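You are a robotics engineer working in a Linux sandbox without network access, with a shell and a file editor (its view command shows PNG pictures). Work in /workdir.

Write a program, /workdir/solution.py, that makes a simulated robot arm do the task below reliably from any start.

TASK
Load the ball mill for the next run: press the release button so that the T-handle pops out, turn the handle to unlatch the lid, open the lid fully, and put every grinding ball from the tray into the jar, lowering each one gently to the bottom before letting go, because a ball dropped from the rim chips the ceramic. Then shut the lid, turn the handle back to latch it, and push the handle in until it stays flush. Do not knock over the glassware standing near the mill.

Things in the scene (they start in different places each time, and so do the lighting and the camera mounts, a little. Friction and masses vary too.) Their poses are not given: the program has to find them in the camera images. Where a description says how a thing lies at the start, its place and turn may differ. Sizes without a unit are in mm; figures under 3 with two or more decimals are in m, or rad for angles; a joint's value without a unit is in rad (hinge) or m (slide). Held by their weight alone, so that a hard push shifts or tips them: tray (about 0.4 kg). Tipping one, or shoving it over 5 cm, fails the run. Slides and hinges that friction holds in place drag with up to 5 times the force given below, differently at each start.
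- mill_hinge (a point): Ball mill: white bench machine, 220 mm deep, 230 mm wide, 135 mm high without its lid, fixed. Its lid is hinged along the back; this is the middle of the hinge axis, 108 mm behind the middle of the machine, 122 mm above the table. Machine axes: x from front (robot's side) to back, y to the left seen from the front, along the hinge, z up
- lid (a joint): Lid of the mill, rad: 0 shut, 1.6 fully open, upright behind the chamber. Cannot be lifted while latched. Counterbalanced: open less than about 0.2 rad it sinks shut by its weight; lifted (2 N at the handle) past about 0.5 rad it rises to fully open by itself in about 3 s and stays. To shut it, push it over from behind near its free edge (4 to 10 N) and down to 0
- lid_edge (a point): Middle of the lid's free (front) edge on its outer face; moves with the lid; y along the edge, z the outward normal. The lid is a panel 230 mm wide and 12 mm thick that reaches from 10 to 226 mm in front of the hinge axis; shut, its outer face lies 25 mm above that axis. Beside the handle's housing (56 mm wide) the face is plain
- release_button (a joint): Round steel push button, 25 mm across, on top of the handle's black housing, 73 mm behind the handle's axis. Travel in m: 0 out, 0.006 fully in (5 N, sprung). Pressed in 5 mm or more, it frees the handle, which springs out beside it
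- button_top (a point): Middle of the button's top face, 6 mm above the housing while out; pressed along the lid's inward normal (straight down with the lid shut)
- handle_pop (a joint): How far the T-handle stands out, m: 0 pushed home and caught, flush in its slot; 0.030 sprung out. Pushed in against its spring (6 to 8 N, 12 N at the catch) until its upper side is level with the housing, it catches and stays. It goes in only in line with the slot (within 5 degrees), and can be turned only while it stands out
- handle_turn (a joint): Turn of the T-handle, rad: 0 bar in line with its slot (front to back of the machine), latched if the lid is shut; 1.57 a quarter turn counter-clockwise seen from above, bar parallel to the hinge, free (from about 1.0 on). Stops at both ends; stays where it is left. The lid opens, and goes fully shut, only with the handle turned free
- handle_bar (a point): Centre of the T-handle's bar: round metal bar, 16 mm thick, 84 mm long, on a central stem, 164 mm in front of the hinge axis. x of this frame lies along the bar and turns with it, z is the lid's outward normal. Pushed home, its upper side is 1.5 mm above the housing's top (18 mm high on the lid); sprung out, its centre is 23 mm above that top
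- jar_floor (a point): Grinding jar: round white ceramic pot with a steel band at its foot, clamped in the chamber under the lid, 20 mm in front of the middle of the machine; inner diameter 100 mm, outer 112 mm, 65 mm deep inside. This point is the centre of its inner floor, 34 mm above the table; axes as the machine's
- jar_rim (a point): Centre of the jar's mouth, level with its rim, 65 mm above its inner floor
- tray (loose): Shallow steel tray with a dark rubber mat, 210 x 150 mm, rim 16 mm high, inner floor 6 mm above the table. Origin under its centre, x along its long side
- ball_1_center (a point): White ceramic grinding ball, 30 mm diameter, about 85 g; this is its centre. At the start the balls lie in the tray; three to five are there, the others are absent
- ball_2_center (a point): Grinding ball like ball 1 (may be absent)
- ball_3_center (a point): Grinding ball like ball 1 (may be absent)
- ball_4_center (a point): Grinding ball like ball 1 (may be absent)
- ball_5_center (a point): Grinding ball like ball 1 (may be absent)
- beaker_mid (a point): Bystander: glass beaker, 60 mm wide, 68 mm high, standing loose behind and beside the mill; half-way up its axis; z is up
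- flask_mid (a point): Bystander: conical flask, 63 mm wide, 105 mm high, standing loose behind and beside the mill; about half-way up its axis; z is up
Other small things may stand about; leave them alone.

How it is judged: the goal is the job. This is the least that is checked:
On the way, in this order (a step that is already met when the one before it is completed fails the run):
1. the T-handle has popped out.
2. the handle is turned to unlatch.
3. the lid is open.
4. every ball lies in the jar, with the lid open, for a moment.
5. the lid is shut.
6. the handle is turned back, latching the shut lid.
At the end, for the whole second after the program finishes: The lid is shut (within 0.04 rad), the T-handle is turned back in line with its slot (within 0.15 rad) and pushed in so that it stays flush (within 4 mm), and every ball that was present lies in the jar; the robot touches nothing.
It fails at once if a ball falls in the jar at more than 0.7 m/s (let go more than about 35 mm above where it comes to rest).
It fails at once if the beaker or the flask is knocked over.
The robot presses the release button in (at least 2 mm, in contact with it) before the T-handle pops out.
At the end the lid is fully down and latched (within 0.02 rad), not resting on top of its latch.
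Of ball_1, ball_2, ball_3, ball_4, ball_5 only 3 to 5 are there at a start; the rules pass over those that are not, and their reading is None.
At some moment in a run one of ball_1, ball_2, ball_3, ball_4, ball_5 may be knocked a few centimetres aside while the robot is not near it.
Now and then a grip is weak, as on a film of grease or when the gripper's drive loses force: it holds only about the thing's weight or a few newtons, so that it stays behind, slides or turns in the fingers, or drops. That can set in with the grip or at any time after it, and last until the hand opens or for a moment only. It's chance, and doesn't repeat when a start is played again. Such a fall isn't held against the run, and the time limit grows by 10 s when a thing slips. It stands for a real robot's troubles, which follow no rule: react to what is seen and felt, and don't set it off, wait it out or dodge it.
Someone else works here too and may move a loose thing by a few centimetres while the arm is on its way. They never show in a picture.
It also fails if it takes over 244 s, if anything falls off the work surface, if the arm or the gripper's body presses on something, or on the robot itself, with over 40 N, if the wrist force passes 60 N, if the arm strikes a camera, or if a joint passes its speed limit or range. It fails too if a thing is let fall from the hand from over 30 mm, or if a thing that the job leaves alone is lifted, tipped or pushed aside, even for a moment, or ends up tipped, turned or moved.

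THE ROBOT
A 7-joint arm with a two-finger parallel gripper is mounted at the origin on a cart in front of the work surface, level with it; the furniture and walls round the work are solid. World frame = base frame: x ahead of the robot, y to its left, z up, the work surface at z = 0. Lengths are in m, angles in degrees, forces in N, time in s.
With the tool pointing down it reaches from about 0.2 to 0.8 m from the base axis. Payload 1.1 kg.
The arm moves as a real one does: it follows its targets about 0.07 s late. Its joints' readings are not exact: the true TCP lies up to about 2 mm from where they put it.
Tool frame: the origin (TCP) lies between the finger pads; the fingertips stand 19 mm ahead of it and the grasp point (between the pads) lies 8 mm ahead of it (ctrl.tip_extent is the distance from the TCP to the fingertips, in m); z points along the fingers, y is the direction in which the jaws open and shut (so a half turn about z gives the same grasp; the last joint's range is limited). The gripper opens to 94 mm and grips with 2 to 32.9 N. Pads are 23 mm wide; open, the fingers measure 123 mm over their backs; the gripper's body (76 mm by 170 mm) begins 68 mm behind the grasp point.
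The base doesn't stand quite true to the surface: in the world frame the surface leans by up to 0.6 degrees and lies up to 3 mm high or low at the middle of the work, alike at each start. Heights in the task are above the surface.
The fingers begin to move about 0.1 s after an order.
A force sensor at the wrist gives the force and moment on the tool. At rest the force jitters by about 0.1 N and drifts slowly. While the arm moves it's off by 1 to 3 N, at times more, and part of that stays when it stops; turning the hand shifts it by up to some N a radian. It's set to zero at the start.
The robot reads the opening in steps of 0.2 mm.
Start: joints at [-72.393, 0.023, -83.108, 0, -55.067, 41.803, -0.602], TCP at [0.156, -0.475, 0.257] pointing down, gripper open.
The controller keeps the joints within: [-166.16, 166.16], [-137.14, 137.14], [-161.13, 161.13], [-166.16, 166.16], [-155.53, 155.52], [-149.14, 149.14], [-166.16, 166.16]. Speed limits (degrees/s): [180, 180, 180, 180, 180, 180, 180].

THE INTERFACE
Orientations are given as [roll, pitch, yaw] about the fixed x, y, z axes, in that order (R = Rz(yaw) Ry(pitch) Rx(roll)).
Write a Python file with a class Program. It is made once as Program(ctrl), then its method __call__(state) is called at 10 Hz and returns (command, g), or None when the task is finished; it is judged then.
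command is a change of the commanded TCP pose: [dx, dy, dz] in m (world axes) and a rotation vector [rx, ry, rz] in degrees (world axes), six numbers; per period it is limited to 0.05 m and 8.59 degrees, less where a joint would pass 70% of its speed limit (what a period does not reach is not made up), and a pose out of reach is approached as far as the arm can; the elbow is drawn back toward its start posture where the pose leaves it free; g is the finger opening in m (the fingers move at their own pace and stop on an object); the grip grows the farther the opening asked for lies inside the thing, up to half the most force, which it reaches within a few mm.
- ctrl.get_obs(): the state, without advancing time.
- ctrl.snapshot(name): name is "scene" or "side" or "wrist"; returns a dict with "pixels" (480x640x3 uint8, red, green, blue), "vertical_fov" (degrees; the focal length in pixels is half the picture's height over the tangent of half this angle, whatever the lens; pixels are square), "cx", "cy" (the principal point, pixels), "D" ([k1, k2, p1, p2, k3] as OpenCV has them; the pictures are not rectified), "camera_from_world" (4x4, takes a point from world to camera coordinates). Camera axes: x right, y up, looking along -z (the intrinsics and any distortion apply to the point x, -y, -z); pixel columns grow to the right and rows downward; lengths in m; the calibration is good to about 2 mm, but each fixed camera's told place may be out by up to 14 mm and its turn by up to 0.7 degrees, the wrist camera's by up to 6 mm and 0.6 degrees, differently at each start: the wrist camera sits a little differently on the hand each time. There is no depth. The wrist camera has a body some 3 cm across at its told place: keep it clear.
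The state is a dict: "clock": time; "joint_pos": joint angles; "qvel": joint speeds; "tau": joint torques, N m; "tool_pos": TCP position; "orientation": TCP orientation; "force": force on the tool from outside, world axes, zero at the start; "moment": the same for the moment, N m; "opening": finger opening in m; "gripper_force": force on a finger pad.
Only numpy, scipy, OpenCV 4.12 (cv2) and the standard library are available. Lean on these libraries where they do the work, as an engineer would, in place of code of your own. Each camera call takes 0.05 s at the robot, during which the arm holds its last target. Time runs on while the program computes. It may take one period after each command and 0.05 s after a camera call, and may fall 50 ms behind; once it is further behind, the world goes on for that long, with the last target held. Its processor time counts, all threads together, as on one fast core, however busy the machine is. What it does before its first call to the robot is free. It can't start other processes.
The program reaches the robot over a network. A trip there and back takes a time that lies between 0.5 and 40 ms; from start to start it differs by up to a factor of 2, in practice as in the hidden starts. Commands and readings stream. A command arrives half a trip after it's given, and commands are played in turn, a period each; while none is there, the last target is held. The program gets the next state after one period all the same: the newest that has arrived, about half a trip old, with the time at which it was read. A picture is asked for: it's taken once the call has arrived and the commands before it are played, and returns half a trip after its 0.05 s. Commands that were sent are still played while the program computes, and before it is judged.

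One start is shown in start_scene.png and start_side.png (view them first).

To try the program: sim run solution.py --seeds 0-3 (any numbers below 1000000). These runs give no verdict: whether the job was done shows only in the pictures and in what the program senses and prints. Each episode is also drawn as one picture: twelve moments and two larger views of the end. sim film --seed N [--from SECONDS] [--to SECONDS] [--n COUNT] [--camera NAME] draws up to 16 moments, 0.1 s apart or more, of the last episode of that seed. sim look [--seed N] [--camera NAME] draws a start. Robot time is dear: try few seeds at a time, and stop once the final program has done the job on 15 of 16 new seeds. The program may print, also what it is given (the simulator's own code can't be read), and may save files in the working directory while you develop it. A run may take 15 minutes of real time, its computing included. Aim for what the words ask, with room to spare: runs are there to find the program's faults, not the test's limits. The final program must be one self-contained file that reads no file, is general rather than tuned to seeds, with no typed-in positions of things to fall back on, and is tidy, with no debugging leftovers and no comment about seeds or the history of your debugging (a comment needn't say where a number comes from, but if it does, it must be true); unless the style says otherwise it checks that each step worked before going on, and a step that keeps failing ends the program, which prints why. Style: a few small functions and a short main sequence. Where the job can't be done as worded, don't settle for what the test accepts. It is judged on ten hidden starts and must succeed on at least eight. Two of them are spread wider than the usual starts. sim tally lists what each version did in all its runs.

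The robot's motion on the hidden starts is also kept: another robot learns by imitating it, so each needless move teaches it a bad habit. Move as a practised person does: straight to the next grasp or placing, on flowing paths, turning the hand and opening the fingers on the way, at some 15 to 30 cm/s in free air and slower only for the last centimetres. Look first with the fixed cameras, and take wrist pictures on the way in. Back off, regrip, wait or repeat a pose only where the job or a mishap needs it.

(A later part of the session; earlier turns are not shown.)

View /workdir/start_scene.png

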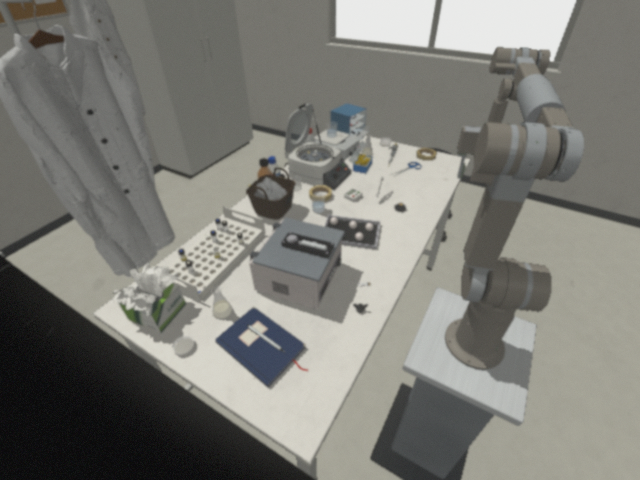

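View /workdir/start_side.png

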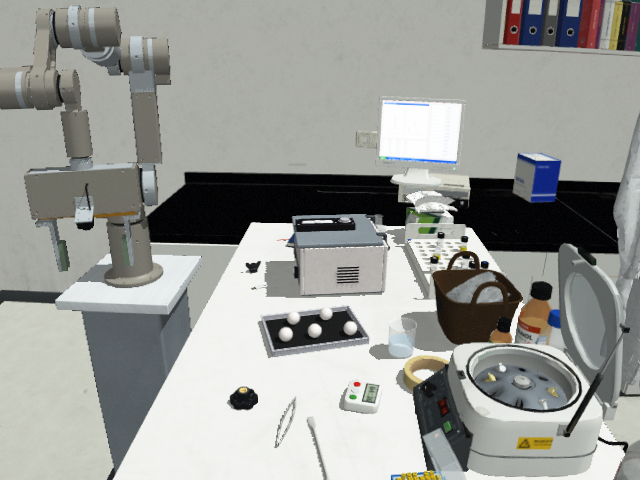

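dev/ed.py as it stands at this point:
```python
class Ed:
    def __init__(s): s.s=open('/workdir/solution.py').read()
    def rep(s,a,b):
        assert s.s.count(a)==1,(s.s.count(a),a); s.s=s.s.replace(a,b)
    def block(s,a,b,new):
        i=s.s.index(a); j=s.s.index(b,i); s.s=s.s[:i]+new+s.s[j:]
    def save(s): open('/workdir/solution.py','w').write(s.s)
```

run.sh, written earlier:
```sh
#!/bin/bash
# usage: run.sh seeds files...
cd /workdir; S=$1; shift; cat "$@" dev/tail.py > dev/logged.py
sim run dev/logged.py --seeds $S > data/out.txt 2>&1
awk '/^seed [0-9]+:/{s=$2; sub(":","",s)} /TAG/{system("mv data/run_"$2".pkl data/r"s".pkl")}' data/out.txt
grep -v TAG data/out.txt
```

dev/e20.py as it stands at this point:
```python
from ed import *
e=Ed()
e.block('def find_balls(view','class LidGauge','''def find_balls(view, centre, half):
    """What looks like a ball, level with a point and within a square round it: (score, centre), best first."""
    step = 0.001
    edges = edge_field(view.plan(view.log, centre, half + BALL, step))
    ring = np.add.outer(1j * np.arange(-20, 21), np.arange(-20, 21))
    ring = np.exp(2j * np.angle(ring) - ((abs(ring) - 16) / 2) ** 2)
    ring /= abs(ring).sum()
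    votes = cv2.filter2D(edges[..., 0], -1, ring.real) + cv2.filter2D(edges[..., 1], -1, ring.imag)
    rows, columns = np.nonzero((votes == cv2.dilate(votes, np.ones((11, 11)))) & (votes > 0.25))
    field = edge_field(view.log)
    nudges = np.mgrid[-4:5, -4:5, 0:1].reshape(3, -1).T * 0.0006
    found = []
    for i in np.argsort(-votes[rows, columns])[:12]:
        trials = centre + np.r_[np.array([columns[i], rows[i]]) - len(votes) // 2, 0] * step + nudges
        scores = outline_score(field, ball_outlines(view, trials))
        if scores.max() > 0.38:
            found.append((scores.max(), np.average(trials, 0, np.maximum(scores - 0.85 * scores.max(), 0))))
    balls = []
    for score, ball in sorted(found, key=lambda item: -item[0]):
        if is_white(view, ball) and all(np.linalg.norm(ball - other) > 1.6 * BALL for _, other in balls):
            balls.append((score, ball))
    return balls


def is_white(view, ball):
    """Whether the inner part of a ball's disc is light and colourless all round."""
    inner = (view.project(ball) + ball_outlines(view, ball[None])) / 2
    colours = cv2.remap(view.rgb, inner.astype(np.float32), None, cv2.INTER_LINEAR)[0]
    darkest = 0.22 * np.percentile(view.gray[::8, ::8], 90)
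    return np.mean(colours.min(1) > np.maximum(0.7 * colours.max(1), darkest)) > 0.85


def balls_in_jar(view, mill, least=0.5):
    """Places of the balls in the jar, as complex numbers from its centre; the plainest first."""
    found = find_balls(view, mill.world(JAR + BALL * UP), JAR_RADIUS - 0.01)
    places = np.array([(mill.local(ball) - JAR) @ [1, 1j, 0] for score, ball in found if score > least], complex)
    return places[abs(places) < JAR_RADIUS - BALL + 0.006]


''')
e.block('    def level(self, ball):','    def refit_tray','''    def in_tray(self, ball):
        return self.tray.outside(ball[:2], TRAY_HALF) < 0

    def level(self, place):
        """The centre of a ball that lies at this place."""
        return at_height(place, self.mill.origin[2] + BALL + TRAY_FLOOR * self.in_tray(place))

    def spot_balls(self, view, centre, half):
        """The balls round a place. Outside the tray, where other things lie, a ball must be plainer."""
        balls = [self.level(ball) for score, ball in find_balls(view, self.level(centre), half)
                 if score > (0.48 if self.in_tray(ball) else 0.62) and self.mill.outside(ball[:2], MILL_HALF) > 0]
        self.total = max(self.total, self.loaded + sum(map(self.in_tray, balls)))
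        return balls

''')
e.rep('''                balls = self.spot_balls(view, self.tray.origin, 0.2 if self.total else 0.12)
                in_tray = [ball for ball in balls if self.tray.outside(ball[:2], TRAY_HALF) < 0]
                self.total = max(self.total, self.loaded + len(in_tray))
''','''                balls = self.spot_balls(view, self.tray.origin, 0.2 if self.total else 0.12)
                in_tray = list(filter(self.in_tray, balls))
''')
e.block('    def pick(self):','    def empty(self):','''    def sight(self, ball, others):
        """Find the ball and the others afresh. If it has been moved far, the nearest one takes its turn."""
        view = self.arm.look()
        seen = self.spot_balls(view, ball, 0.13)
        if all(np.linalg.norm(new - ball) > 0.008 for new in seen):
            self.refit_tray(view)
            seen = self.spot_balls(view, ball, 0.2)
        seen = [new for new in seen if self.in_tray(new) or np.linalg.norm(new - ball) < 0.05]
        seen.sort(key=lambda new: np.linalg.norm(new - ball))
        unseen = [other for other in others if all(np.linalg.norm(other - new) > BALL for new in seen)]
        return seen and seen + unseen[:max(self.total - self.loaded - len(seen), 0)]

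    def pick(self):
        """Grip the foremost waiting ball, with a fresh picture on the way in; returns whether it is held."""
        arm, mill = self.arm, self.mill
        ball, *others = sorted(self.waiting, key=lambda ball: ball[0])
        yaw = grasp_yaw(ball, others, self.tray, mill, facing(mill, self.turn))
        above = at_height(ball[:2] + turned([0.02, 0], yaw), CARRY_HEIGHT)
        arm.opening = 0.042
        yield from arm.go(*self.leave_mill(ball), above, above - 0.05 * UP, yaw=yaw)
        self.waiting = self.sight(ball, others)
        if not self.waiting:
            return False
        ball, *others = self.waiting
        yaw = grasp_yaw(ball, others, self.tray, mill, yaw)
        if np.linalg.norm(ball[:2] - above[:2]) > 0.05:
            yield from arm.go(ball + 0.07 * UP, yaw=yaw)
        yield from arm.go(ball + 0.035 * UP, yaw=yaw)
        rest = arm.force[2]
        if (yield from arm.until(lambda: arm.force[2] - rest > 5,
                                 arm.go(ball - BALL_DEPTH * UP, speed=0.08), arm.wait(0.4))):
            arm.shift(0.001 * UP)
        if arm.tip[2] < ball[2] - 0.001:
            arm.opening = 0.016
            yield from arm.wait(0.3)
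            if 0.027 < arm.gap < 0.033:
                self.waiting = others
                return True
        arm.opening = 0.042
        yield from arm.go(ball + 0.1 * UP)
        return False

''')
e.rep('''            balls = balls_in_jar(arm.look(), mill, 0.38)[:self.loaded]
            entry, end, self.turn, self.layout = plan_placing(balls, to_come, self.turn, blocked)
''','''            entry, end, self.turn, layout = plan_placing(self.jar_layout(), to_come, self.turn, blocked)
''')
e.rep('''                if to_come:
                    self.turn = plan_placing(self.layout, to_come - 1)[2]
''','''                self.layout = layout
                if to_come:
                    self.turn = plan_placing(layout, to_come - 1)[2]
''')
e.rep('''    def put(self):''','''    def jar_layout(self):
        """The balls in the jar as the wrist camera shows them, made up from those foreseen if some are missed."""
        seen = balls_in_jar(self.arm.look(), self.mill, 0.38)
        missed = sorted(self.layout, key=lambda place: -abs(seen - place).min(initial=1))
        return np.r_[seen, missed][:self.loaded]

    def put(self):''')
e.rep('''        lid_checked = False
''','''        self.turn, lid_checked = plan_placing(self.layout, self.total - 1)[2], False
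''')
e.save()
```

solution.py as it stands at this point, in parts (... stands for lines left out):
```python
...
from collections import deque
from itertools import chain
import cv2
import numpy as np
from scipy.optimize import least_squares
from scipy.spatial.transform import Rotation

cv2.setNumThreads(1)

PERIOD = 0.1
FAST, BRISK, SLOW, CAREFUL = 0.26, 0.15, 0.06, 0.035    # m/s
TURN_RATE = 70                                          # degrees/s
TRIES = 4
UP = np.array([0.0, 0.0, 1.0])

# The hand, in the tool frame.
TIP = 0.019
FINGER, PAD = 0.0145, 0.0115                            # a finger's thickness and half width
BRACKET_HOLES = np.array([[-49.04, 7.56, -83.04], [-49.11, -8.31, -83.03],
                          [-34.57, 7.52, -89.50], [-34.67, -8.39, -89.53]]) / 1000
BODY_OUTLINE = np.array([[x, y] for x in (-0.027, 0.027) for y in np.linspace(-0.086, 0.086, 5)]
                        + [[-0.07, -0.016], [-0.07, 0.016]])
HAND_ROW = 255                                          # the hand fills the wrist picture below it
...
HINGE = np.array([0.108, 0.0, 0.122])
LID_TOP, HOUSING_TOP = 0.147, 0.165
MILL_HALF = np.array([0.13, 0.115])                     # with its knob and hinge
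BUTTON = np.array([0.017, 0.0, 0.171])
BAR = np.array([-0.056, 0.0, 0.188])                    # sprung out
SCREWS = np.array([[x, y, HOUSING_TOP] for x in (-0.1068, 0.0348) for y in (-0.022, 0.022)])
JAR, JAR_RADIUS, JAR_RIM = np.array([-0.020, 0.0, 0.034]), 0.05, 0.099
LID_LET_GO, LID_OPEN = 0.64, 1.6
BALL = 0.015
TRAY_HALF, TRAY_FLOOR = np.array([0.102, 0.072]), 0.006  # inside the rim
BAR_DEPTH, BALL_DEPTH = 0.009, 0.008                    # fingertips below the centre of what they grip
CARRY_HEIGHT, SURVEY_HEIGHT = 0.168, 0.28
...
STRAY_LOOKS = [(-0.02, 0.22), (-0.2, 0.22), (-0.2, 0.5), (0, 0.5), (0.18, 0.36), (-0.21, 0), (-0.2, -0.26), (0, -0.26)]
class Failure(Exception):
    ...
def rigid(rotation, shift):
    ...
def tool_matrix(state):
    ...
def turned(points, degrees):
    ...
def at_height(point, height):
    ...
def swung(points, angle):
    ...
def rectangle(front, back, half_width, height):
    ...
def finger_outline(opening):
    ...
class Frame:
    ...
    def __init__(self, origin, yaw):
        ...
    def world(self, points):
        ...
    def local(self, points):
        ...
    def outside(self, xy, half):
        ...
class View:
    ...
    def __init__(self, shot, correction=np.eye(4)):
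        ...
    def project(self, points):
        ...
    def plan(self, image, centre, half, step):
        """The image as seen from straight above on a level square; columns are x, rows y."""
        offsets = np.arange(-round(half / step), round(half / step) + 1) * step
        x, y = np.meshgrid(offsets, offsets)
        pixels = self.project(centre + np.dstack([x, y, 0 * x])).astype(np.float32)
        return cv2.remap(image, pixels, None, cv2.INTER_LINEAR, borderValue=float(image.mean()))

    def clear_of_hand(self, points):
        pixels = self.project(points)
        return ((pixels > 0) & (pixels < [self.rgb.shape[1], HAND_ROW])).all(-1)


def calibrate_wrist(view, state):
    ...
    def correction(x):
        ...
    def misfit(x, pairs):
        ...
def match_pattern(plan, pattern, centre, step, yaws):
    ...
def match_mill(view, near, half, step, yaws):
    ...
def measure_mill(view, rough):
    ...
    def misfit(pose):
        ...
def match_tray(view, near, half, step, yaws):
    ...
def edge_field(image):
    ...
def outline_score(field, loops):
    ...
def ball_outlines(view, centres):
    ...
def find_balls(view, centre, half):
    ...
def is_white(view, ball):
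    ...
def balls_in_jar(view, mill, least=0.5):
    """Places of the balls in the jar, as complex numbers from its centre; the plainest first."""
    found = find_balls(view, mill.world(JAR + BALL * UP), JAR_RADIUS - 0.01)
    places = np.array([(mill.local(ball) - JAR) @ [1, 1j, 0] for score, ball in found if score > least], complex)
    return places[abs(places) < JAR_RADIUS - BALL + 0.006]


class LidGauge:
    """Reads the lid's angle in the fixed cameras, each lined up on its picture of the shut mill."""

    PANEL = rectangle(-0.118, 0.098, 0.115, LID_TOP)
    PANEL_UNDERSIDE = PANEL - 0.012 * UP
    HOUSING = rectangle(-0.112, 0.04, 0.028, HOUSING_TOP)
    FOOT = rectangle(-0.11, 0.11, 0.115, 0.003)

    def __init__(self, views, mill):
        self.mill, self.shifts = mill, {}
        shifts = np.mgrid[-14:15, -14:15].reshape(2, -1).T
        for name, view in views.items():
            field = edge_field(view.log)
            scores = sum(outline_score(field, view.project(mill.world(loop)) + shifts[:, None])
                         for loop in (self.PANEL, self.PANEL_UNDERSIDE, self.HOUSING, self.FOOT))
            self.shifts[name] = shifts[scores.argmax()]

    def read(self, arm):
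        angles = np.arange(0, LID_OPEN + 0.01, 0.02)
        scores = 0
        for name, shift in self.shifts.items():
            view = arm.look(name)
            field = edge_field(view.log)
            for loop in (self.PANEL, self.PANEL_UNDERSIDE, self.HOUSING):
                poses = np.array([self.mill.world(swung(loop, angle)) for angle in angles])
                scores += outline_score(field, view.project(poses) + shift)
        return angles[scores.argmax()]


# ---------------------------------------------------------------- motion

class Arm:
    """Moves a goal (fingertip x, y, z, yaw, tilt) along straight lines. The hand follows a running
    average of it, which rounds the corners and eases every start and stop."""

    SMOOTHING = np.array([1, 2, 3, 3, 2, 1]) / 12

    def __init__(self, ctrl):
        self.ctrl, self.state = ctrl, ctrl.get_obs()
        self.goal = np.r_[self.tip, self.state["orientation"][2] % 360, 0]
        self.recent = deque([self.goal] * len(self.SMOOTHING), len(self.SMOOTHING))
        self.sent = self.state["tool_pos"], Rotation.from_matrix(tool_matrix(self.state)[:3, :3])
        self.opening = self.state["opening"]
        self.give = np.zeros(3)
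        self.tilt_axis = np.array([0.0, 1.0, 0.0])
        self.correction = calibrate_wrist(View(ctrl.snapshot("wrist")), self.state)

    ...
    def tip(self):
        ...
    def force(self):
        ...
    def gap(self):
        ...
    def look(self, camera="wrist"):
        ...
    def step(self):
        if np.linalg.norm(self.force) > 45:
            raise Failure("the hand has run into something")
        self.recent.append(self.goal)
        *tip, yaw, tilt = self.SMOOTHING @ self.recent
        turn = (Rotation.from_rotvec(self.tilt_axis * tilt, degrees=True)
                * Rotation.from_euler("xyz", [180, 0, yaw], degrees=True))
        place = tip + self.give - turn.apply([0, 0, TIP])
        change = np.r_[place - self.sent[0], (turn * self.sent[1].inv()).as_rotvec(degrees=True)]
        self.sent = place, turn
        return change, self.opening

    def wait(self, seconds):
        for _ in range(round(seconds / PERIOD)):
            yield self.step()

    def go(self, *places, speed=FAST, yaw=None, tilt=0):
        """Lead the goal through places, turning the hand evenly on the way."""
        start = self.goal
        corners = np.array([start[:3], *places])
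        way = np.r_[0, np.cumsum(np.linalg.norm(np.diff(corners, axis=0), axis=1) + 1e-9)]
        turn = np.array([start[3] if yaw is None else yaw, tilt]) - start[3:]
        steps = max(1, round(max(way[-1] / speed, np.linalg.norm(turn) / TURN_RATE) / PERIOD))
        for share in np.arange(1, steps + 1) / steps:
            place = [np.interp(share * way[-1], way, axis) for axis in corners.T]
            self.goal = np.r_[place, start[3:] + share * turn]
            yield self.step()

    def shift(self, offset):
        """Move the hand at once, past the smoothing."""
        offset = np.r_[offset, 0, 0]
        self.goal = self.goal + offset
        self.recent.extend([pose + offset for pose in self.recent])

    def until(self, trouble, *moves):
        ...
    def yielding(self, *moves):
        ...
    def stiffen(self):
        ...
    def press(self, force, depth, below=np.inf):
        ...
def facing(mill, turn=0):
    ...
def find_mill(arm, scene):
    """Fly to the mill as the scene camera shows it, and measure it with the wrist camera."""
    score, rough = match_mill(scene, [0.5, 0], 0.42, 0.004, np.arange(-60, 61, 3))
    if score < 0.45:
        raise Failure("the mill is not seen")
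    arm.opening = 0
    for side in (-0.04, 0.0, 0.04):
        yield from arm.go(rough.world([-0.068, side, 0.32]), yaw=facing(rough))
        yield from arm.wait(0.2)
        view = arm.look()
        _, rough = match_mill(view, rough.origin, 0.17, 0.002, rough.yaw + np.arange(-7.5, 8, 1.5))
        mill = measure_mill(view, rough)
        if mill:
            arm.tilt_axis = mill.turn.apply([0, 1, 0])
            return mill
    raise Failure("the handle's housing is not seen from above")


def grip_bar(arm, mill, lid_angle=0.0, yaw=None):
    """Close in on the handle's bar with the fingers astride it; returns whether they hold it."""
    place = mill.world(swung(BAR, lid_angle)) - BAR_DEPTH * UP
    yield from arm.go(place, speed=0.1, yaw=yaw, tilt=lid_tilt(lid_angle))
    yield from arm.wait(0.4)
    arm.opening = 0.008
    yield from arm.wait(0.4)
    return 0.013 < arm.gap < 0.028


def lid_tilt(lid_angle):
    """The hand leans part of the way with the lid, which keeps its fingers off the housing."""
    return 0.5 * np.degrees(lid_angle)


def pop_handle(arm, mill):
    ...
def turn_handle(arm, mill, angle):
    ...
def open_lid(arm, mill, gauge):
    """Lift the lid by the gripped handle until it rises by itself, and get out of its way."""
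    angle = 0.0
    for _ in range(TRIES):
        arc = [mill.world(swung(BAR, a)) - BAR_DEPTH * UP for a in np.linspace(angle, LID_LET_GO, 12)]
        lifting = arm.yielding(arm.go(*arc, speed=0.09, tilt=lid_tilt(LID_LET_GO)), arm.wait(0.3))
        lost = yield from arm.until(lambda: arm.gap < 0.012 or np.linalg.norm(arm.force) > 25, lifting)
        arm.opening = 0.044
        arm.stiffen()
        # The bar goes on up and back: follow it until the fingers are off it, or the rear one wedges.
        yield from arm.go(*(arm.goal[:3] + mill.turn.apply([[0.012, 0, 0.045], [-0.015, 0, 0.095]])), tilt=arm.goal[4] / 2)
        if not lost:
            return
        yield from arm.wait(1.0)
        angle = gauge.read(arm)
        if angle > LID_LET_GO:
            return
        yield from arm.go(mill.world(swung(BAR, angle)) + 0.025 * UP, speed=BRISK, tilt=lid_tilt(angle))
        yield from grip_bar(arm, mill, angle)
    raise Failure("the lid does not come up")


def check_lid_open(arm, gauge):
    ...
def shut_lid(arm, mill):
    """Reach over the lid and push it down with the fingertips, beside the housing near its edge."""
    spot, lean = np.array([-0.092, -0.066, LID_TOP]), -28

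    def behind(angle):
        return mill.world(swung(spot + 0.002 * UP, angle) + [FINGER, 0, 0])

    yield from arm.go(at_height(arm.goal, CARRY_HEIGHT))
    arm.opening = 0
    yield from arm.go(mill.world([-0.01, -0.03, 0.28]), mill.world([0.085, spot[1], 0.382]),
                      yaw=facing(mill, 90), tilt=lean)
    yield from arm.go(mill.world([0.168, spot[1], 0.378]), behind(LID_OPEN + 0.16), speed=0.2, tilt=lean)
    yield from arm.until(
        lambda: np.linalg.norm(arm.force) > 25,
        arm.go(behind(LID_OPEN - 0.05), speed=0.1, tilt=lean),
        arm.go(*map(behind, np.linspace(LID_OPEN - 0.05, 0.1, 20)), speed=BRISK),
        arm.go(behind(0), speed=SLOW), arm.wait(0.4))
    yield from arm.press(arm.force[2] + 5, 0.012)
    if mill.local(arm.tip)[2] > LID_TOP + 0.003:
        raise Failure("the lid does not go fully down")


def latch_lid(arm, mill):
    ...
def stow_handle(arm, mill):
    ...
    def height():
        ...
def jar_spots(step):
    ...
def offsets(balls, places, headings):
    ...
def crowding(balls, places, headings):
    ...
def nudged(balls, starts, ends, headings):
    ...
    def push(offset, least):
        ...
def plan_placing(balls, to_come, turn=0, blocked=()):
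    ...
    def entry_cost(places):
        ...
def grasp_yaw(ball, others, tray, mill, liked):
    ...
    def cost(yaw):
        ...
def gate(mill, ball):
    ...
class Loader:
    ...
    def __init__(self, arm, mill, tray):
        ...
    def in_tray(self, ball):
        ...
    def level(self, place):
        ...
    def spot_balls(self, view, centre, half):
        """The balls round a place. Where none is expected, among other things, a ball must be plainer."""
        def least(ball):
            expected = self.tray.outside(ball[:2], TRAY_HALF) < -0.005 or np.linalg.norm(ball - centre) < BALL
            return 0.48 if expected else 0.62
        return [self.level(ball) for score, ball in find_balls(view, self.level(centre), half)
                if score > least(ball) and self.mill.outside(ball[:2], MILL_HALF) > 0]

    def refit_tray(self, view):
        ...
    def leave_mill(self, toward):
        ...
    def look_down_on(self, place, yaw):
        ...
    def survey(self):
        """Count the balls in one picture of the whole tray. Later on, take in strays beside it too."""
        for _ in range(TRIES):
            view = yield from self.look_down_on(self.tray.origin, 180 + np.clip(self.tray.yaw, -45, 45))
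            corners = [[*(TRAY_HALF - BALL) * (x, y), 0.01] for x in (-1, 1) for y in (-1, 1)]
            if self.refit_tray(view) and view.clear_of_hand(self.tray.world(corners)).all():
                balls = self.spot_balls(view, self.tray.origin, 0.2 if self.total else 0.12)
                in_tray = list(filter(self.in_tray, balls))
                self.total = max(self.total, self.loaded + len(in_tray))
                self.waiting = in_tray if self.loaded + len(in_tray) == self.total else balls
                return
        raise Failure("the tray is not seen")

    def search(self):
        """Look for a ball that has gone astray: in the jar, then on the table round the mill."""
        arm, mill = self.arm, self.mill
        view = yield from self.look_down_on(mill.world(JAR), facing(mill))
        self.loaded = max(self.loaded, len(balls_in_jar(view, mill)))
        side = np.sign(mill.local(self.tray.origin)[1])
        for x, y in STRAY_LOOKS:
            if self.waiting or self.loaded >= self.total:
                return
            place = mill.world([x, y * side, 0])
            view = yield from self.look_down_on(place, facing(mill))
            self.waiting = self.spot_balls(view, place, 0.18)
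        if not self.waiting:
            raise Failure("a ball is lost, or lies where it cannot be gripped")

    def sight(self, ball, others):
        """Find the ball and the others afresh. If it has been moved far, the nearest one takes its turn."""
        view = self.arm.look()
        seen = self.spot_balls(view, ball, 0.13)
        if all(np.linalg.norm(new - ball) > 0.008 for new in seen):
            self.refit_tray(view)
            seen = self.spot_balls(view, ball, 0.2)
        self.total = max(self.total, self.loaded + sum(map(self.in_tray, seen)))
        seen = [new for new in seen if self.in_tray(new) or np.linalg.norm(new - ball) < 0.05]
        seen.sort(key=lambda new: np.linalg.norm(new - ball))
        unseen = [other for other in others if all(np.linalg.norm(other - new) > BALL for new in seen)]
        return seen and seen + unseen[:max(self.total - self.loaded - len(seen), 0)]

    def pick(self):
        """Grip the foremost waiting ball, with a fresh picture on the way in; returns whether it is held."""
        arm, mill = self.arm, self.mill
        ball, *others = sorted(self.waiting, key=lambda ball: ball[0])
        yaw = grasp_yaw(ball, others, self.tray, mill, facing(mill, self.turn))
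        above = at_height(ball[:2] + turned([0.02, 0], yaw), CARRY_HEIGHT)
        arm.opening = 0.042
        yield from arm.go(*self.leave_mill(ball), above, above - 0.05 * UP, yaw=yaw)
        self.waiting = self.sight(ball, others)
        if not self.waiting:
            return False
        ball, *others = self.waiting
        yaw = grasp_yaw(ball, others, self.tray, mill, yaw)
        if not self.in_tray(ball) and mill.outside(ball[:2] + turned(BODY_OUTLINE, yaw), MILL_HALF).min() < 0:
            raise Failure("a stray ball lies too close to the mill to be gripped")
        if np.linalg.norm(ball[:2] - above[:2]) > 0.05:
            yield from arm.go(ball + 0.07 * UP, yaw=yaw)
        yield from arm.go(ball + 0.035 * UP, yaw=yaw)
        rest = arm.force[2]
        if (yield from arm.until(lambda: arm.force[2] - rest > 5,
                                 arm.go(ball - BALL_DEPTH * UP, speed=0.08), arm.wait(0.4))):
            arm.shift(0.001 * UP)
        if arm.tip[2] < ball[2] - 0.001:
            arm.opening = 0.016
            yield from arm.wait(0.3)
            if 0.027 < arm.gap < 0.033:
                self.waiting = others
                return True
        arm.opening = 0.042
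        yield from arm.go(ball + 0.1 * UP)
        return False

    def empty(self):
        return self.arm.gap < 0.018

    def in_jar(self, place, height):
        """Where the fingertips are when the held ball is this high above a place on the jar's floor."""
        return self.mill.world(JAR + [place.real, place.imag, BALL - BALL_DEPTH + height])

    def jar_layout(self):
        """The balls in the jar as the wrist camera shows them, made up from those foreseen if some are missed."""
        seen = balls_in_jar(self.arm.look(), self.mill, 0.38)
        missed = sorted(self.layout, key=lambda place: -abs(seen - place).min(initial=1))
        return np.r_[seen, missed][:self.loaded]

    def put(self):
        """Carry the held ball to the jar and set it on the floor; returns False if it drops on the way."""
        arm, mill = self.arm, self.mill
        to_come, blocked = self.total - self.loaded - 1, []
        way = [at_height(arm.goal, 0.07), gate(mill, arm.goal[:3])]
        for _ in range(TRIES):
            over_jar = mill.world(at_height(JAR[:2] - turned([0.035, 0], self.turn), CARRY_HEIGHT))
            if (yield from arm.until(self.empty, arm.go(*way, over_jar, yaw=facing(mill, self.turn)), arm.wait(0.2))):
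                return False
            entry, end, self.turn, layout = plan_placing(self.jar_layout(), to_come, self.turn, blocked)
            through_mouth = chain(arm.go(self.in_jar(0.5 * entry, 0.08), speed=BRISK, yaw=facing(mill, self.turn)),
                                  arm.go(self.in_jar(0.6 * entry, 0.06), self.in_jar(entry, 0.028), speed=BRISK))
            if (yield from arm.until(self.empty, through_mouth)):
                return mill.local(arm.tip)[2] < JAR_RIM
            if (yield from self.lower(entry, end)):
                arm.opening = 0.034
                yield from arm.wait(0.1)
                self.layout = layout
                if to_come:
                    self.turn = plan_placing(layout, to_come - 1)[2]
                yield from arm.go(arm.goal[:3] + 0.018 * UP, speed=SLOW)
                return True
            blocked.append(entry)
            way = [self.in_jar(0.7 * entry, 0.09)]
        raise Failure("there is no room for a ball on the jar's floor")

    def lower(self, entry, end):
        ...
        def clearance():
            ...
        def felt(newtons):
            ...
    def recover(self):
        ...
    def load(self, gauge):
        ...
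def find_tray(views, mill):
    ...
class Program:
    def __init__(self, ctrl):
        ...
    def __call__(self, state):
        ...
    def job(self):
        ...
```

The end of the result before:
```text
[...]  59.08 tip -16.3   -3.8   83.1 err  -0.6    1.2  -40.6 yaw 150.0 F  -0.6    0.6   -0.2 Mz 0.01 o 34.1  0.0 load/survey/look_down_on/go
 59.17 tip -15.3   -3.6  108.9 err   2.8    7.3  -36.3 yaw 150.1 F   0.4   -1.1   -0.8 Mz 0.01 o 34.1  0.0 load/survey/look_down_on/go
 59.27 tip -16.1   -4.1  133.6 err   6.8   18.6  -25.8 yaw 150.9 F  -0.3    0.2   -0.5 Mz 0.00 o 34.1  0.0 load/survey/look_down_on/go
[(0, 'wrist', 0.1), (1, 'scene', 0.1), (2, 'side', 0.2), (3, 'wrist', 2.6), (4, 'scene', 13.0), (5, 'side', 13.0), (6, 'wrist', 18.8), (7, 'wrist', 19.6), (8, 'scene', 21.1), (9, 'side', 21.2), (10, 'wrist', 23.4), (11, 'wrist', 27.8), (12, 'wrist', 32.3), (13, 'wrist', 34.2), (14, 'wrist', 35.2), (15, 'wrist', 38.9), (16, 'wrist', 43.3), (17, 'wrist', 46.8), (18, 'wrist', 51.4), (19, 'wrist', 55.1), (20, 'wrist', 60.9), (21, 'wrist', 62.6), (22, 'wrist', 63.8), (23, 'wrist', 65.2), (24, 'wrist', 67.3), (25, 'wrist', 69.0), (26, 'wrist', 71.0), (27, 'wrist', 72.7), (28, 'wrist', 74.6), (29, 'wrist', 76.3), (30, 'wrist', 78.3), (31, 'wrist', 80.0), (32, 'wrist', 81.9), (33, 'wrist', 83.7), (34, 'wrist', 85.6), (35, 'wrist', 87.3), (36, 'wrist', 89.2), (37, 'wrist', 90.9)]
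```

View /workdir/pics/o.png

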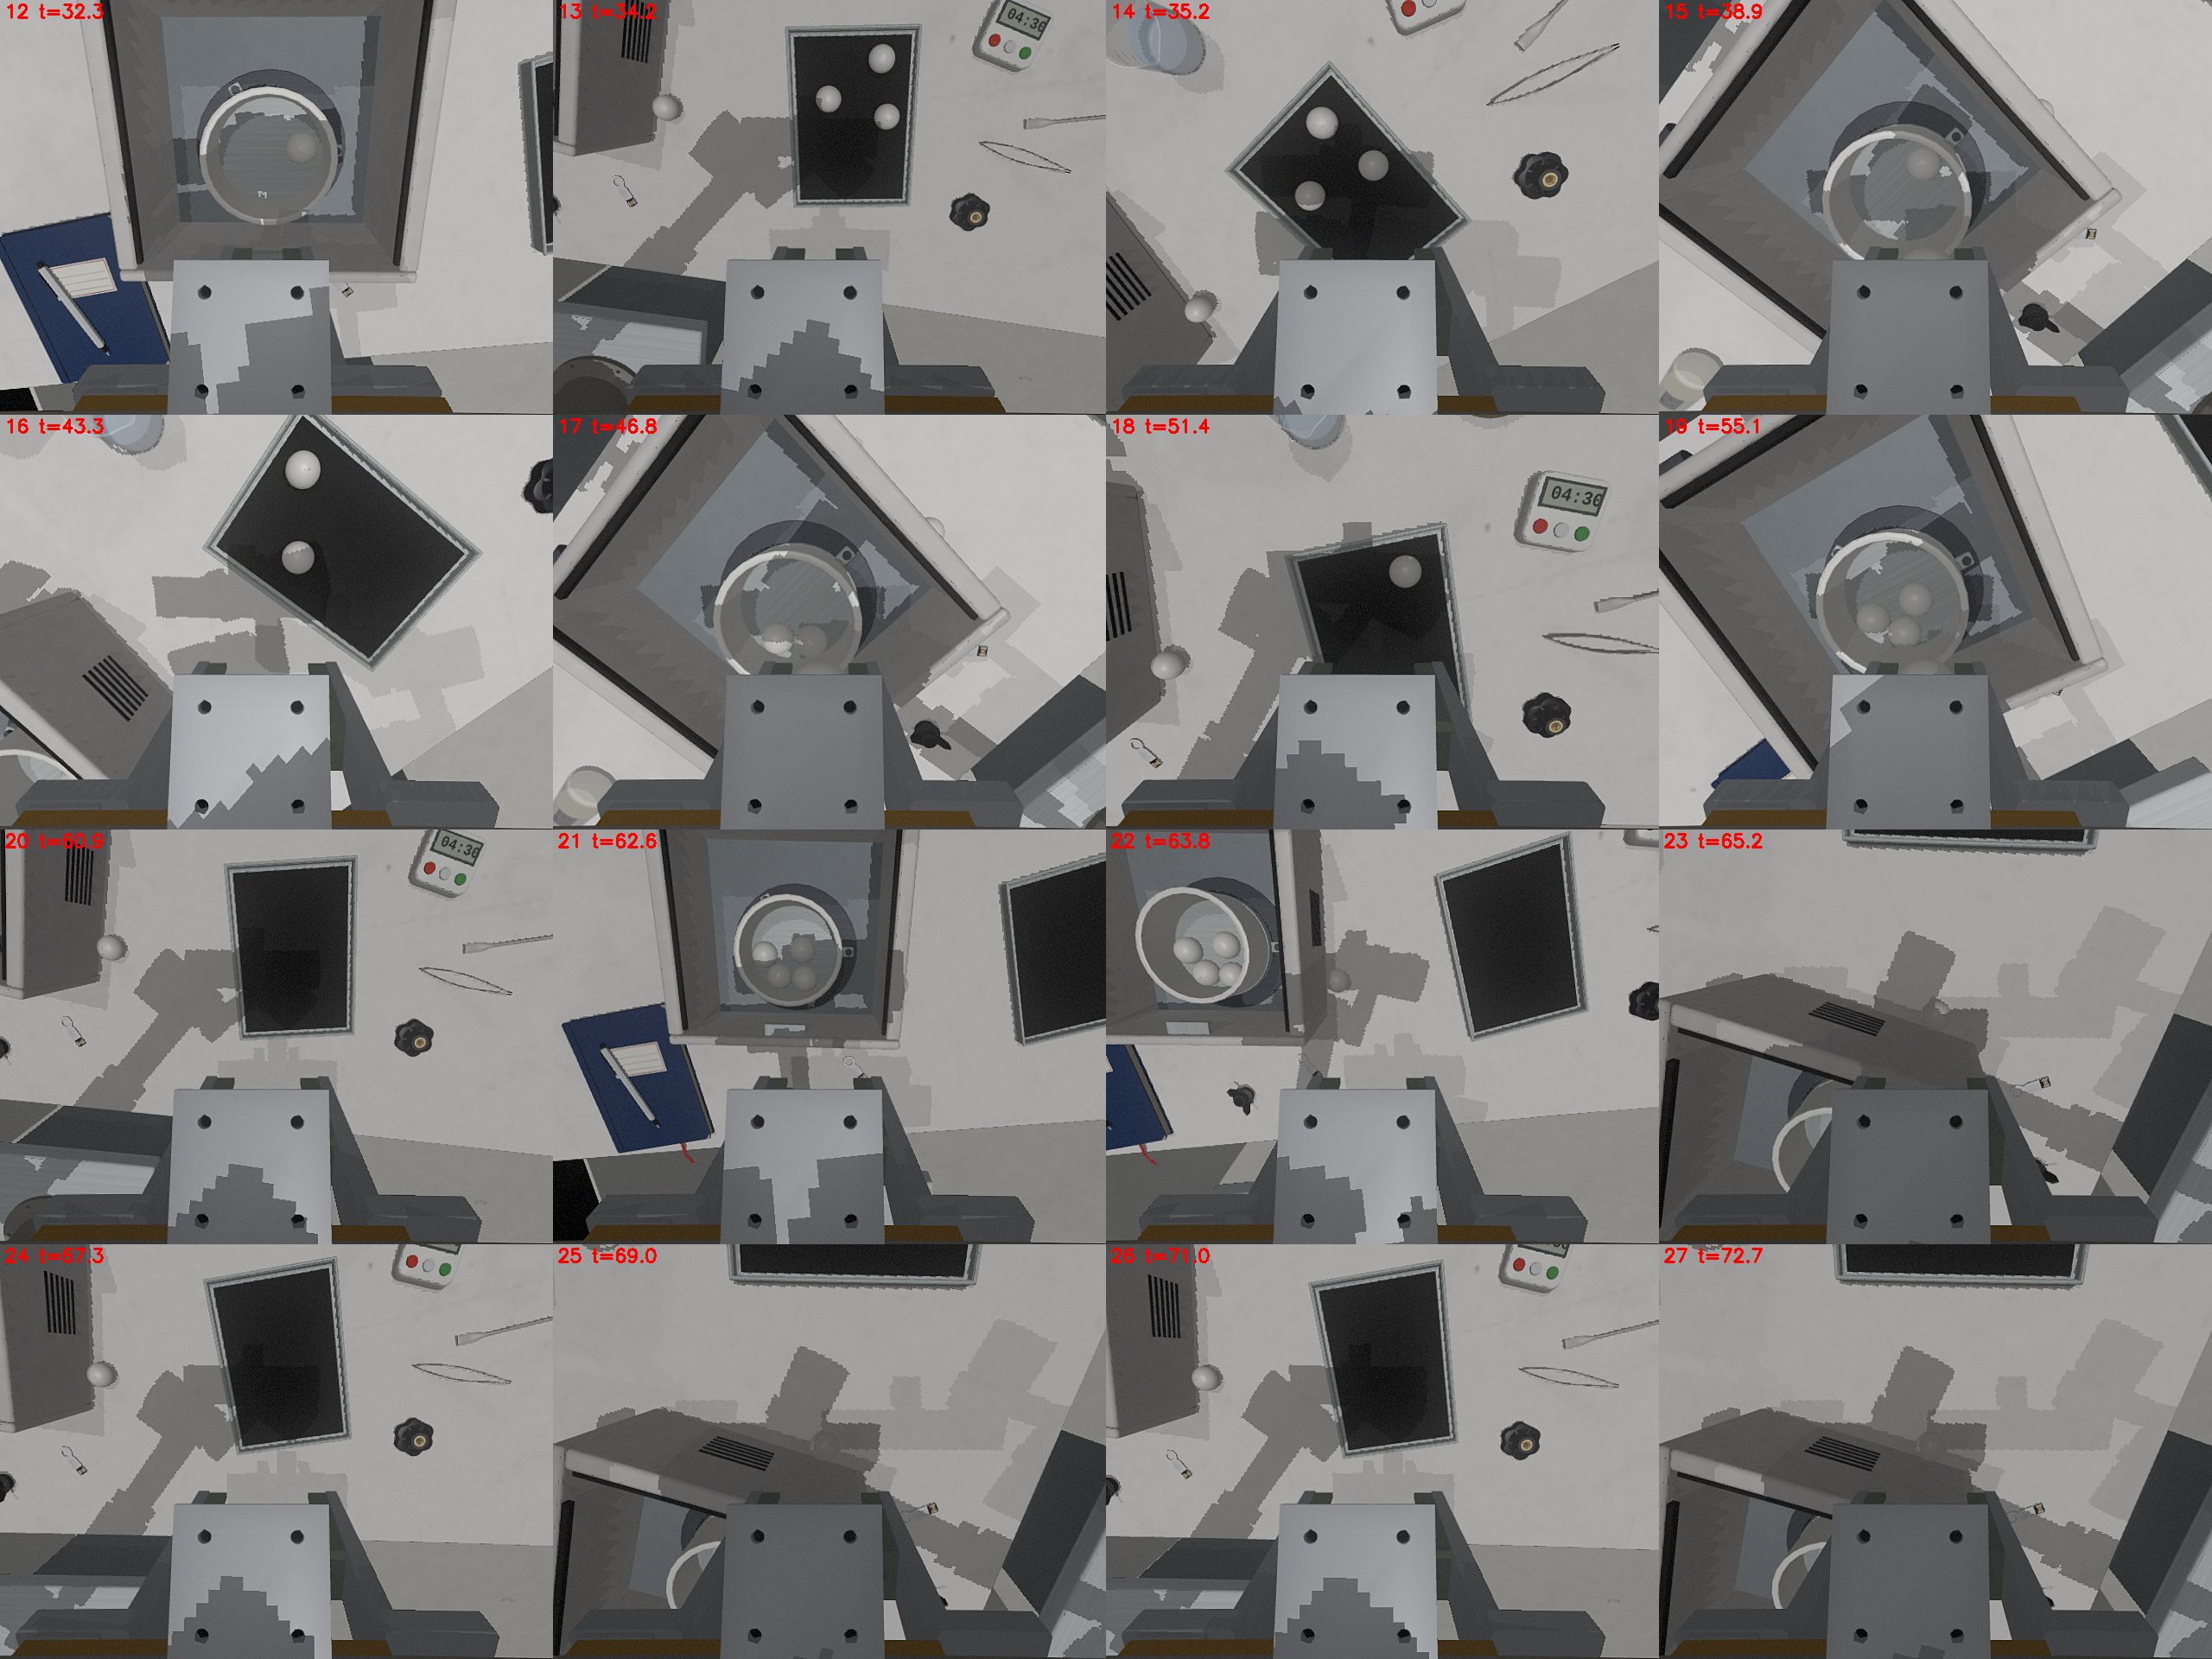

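```bash
cd /workdir/dev; cat > e23.py <<'E'
from ed import *
e=Ed()
e.rep('''UP = np.array([0.0, 0.0, 1.0])
''','''UP = np.array([0.0, 0.0, 1.0])
UPRIGHT = np.zeros(2)                                   # a tilt is a level rotation vector
''')
e.rep('(fingertip x, y, z, yaw, tilt)','(fingertip place, yaw, tilt)')
e.rep('% 360, 0]','% 360, UPRIGHT]')
e.rep('''        self.tilt_axis = np.array([0.0, 1.0, 0.0])
''','')
e.rep('''        *tip, yaw, tilt = self.SMOOTHING @ self.recent
        turn = (Rotation.from_rotvec(self.tilt_axis * tilt, degrees=True)
''','''        tip, (yaw,), tilt = np.split(self.SMOOTHING @ self.recent, [3, 4])
        turn = (Rotation.from_rotvec([*tilt, 0], degrees=True)
''')
e.rep('yaw=None, tilt=0):','yaw=None, tilt=UPRIGHT):')
e.rep('turn = np.array([start[3] if yaw is None else yaw, tilt]) - start[3:]','turn = np.r_[start[3] if yaw is None else yaw, tilt] - start[3:]')
e.rep('offset = np.r_[offset, 0, 0]','offset = np.r_[offset, 0, UPRIGHT]')
e.rep('''            arm.tilt_axis = mill.turn.apply([0, 1, 0])
''','')
e.rep('tilt=lid_tilt(lid_angle))','tilt=lid_tilt(mill, lid_angle))')
e.rep('def lid_tilt(lid_angle):','def lid_tilt(mill, lid_angle):')
e.rep('return 0.5 * np.degrees(lid_angle)','return turned([0, 0.5 * np.degrees(lid_angle)], mill.yaw)')
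e.rep('lid_tilt(LID_LET_GO)','lid_tilt(mill, LID_LET_GO)')
e.rep('''        yield from arm.go(*(arm.goal[:3] + mill.turn.apply([[0.012, 0, 0.045], [-0.015, 0, 0.095]])), tilt=arm.goal[4] / 2)
''','''        way_off = arm.goal[:3] + mill.turn.apply([[0.012, 0, 0.045], [-0.015, 0, 0.095]])
        yield from arm.go(*way_off, tilt=arm.goal[4:] / 2)
''')
e.rep('lid_tilt(angle))','lid_tilt(mill, angle))')
e.rep('LID_TOP]), -28','LID_TOP]), turned([0, -28], mill.yaw)')
e.rep('''        return [self.level(ball) for score, ball in find_balls(view, self.level(centre), half)
                if score > least(ball) and self.mill.outside(ball[:2], MILL_HALF) > 0]
''','''        balls = [ball for score, ball in find_balls(view, self.level(centre), half)
                 if score > least(ball) and self.mill.outside(ball[:2], MILL_HALF) > 0]
        return [view.slide(ball, self.level(ball)[2]) for ball in balls]
''')
e.rep('''    def clear_of_hand(self''','''    def slide(self, point, height):
        """The point at this height on the line of sight through a point."""
        return self.eye + (point - self.eye) * (height - self.eye[2]) / (point[2] - self.eye[2])

    def clear_of_hand(self''')
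e.rep('0.2 if self.total else 0.12','0.25 if self.total else 0.12')
e.block('    def sight(self','    def empty(self):','''    def sight(self, ball, others):
        """Find the ball and the others afresh. If it has been moved far, the nearest one takes its turn."""
        view = self.arm.look()
        seen = self.spot_balls(view, ball, 0.13)
        if self.in_tray(ball) and all(np.linalg.norm(new - ball) > 0.008 for new in seen):
            self.refit_tray(view)
            seen = list(filter(self.in_tray, self.spot_balls(view, ball, 0.2)))
        self.total = max(self.total, self.loaded + sum(map(self.in_tray, seen)))
        if not self.in_tray(ball):
            # A stray ball may lie in deep shadow; then the earlier sighting has to do.
            return [min((new for new in seen if np.linalg.norm(new - ball) < 0.04), default=ball,
                        key=lambda new: np.linalg.norm(new - ball)), *others]
        seen = sorted(filter(self.in_tray, seen), key=lambda new: np.linalg.norm(new - ball))
        unseen = [other for other in others if all(np.linalg.norm(other - new) > BALL for new in seen)]
        return seen and seen + unseen[:max(self.total - self.loaded - len(seen), 0)]

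    def stance(self, ball, others, liked):
        """How to hold the hand for a ball. It leans away from the mill for a stray one by its side wall."""
        mill = self.mill
        if self.in_tray(ball) or mill.outside(ball[:2], MILL_HALF) > 0.05:
            return dict(yaw=grasp_yaw(ball, others, self.tray, mill, liked), tilt=UPRIGHT)
        across = mill.local(ball)[1]
        if abs(across) < MILL_HALF[1]:
            raise Failure("a stray ball lies too close to the mill to be gripped")
        return dict(yaw=facing(mill, 90 * np.sign(across)), tilt=turned([-25 * np.sign(across), 0], mill.yaw))

    def pick(self):
        """Grip the foremost waiting ball, with a fresh picture on the way in; returns whether it is held."""
        arm = self.arm
        ball, *others = sorted(self.waiting, key=lambda ball: ball[0])
        stance = self.stance(ball, others, facing(self.mill, self.turn))
        above = at_height(ball[:2] + turned([-0.015 if stance["tilt"].any() else 0.02, 0], stance["yaw"]), CARRY_HEIGHT)
        arm.opening = 0.042
        yield from arm.go(*self.leave_mill(ball), above, above - 0.05 * UP, **stance)
        sighted, self.waiting = self.sight(ball, others), []
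        if not sighted:
            return False
        ball, *others = sighted
        stance = self.stance(ball, others, stance["yaw"])
        if np.linalg.norm(ball[:2] - above[:2]) > 0.05:
            yield from arm.go(ball + 0.07 * UP, **stance)
        yield from arm.go(ball + 0.035 * UP, **stance)
        rest = arm.force[2]
        if (yield from arm.until(lambda: arm.force[2] - rest > 5,
                                 arm.go(ball - BALL_DEPTH * UP, speed=0.08, **stance), arm.wait(0.4))):
            arm.shift(0.001 * UP)
        if arm.tip[2] < ball[2] - 0.001:
            arm.opening = 0.016
            yield from arm.wait(0.3)
            if 0.027 < arm.gap < 0.033:
                self.waiting = others
                return True
        arm.opening = 0.042
        yield from arm.go(at_height(arm.goal, CARRY_HEIGHT), **stance)
        return False

''')
e.rep('''                yield from arm.go(arm.goal[:3] + 0.018 * UP, speed=SLOW)
''','''                inward = 0.12 * (mill.world(JAR) - arm.goal[:3])
                yield from arm.go(arm.goal[:3] + at_height(inward, 0.018), speed=SLOW)
''')
e.save()
E
python3 e23.py; grep -n "tilt" ../solution.py
```

```text
21:UPRIGHT = np.zeros(2)                                   # a tilt is a level rotation vector
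332:    """Moves a goal (fingertip place, yaw, tilt) along straight lines. The hand follows a running
365:        tip, (yaw,), tilt = np.split(self.SMOOTHING @ self.recent, [3, 4])
366:        turn = (Rotation.from_rotvec([*tilt, 0], degrees=True)
377:    def go(self, *places, speed=FAST, yaw=None, tilt=UPRIGHT):
382:        turn = np.r_[start[3] if yaw is None else yaw, tilt] - start[3:]
457:    yield from arm.go(place, speed=0.1, yaw=yaw, tilt=lid_tilt(mill, lid_angle))
464:def lid_tilt(mill, lid_angle):
509:        lifting = arm.yielding(arm.go(*arc, speed=0.09, tilt=lid_tilt(mill, LID_LET_GO)), arm.wait(0.3))
515:        yield from arm.go(*way_off, tilt=arm.goal[4:] / 2)
522:        yield from arm.go(mill.world(swung(BAR, angle)) + 0.025 * UP, speed=BRISK, tilt=lid_tilt(mill, angle))
545:                      yaw=facing(mill, 90), tilt=lean)
546:    yield from arm.go(mill.world([0.168, spot[1], 0.378]), behind(LID_OPEN + 0.16), speed=0.2, tilt=lean)
549:        arm.go(behind(LID_OPEN - 0.05), speed=0.1, tilt=lean),
782:            return dict(yaw=grasp_yaw(ball, others, self.tray, mill, liked), tilt=UPRIGHT)
786:        return dict(yaw=facing(mill, 90 * np.sign(across)), tilt=turned([-25 * np.sign(across), 0], mill.yaw))
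793:        above = at_height(ball[:2] + turned([-0.015 if stance["tilt"].any() else 0.02, 0], stance["yaw"]), CARRY_HEIGHT)
```

```bash
cd /workdir/dev; cat > e24.py <<'E'
from ed import *
e=Ed()
e.rep("seen = list(filter(self.in_tray, self.spot_balls(view, ball, 0.2)))","seen = self.spot_balls(view, ball, 0.2)")
e.rep('''                in_tray = list(filter(self.in_tray, balls))
                self.total = max(self.total, self.loaded + len(in_tray))
                self.waiting = in_tray if self.loaded + len(in_tray) == self.total else balls
''','''                self.total = max(self.total, self.loaded + sum(map(self.in_tray, balls)))
                self.waiting = sorted(balls, key=self.in_tray, reverse=True)[:self.total - self.loaded]
''')
e.rep("self.waiting = self.spot_balls(view, place, 0.18)","self.waiting = self.spot_balls(view, place, 0.18)[:1]")
e.save()
E
python3 e24.py
echo "FAULTS=[('put',2,11,0.006,2),('latch_lid',1,26,0.005,99)]" > f1.py
cd ..; dev/run.sh 13-14 solution.py dev/f1.py dev/inject.py
```

```text
seed 13: ran (78.77 s, 0.42 s of it while the program computed)
  peaks (forces smoothed over 0.04 s; joint_speed as a share of its limit): {'wrist_N': 18.49, 'joint_speed': 0.53}; upsets: ['ball_1 knocked at 44.9 s']
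  printed:
    2.6 measure_mill ([560, 13, -1], np.float64(-6.8))
    4.9   press [17.3, -0.1, 163.6] [-2.8 -0.1 12.4]
    12.3 refit_tray (True, [500, -336, 11], 10.0)
    12.3 spot_balls [[575, -355], [514, -374], [523, -302], [463, -300], [429, -377]]
    12.3 plan_placing ((17, -17), (17, -17), -45, 'pre', [])
    13.1 spot_balls [[514, -374], [523, -302], [429, -376], [462, -300], [575, -355]]
    14.6 read 1.52
    16.9 plan_placing ((17, -17), (17, -17), -45, 'balls', [])
    19.3   press [-2.9, -17.1, 38.8] [-0.8 -0.4  5.2]
    19.4 plan_placing ((-17, 17), (13, 5), -45, 'pre', [(17, -17)])
    21.5 spot_balls [[514, -375], [462, -300], [522, -302], [575, -355]]
    24.0 INJECT ('put', 2, 11, 0.006, 2)
    27.9 refit_tray (True, [500, -336, 11], 10.0)
    27.9 spot_balls [[575, -355], [514, -374], [523, -302], [482, -119]]
    29.7 spot_balls [[480, -118]]
    32.8 plan_placing ((-24, 0), (-24, 0), 0, 'balls', [(5, -29)])
    35.4   press [-43.1, -0.2, 38.4] [-0.4 -0.7  6.6]
    35.5 plan_placing ((-10, -10), (-10, -10), -45, 'pre', [(5, -29), (-24, 0)])
    37.8 spot_balls [[574, -355], [522, -302], [513, -374]]
    41.5 plan_placing ((-6, -12), (-6, -12), -45, 'balls', [(-30, -2), (5, -29)])
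    43.2   press [-27.8, -12.0, 48.6] [-2.4  5.1  2.1]
    43.3 plan_placing ((17, 17), (4, 4), 45, 'pre', [(-34, 2), (17, -31), (-6, -12)])
    45.4 spot_balls [[523, -302], [575, -355]]
    48.7 plan_placing ((17, -17), (4, -4), -45, 'balls', [(-7, 33), (-29, 16), (-13, -7)])
    52.9   press [-15.4, -5.0, 40.0] [-2.3 -1.1 12.6]
    53.0 plan_placing ((17, -17), (17, -17), -45, 'pre', [(1, 35), (-26, 23), (-35, -6), (4, -4)])
    55.4 spot_balls [[575, -355]]
    59.1 plan_placing ((18, -9), (18, -9), -15, 'balls', [(2, 32), (-5, -13), (-36, -3), (-26, 23)])
    61.2   press [-2.5, -9.5, 41.1] [-0.2 -0.7  4.3]
    67.8   press [-77.6, -66.9, 146.9] [-0.5 -0.   6.9]
    70.3 INJECT ('latch_lid', 1, 26, 0.005, 99)
    76.0   press [-56.0, -0.7, 164.0] [-4.5 -0.3 16.2]
    {'find_mill': 4, 'pop_handle': 14, 'turn_handle': 7, 'open_lid': 8, 'load/survey': 4, 'load/pick': 6, 'load/put': 14, 'load/go': 14, 'load/recover': 3, 'shut_lid': 10, 'latch_lid': 9, 'stow_handle': 18, '': 0}
seed 14: ran (21.59 s, 0.05 s of it while the program computed)
  peaks (forces smoothed over 0.04 s; joint_speed as a share of its limit): {'wrist_N': 13.48, 'joint_speed': 0.51}
  printed:
    2.5 measure_mill ([572, -40, -1], np.float64(10.3))
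    4.7   press [17.2, -0.4, 163.9] [-3.2  0.4 12. ]
    11.9 refit_tray (True, [583, 257, 11], 17.5)
    11.9 spot_balls [[591, 218], [604, 303], [552, 282], [666, 252]]
    11.9 plan_placing ((17, -17), (17, -17), -45, 'pre', [])
    12.7 spot_balls [[667, 252], [592, 218], [552, 282], [605, 303]]
    14.3 read 0.02
    14.8 read 0.02
    15.3 read 0.02
    15.8 read 0.02
    16.3 read 0.02
    16.8 read 0.02
    17.3 read 0.02
    17.8 read 0.02
    18.3 read 0.02
    18.8 read 0.02
    19.3 read 0.02
    19.8 read 0.02
    Stopped: the lid has not risen to fully open
    {'find_mill': 3, 'pop_handle': 13, 'turn_handle': 7, 'open_lid': 6, 'load/survey': 3, 'load/pick': 4, 'load/check_lid_open': 1, '': 1}
seed 13 drawn, picture: /workdir/pics/film_34_13.png
seed 14 drawn, picture: /workdir/pics/film_34_14.png
2 run
```

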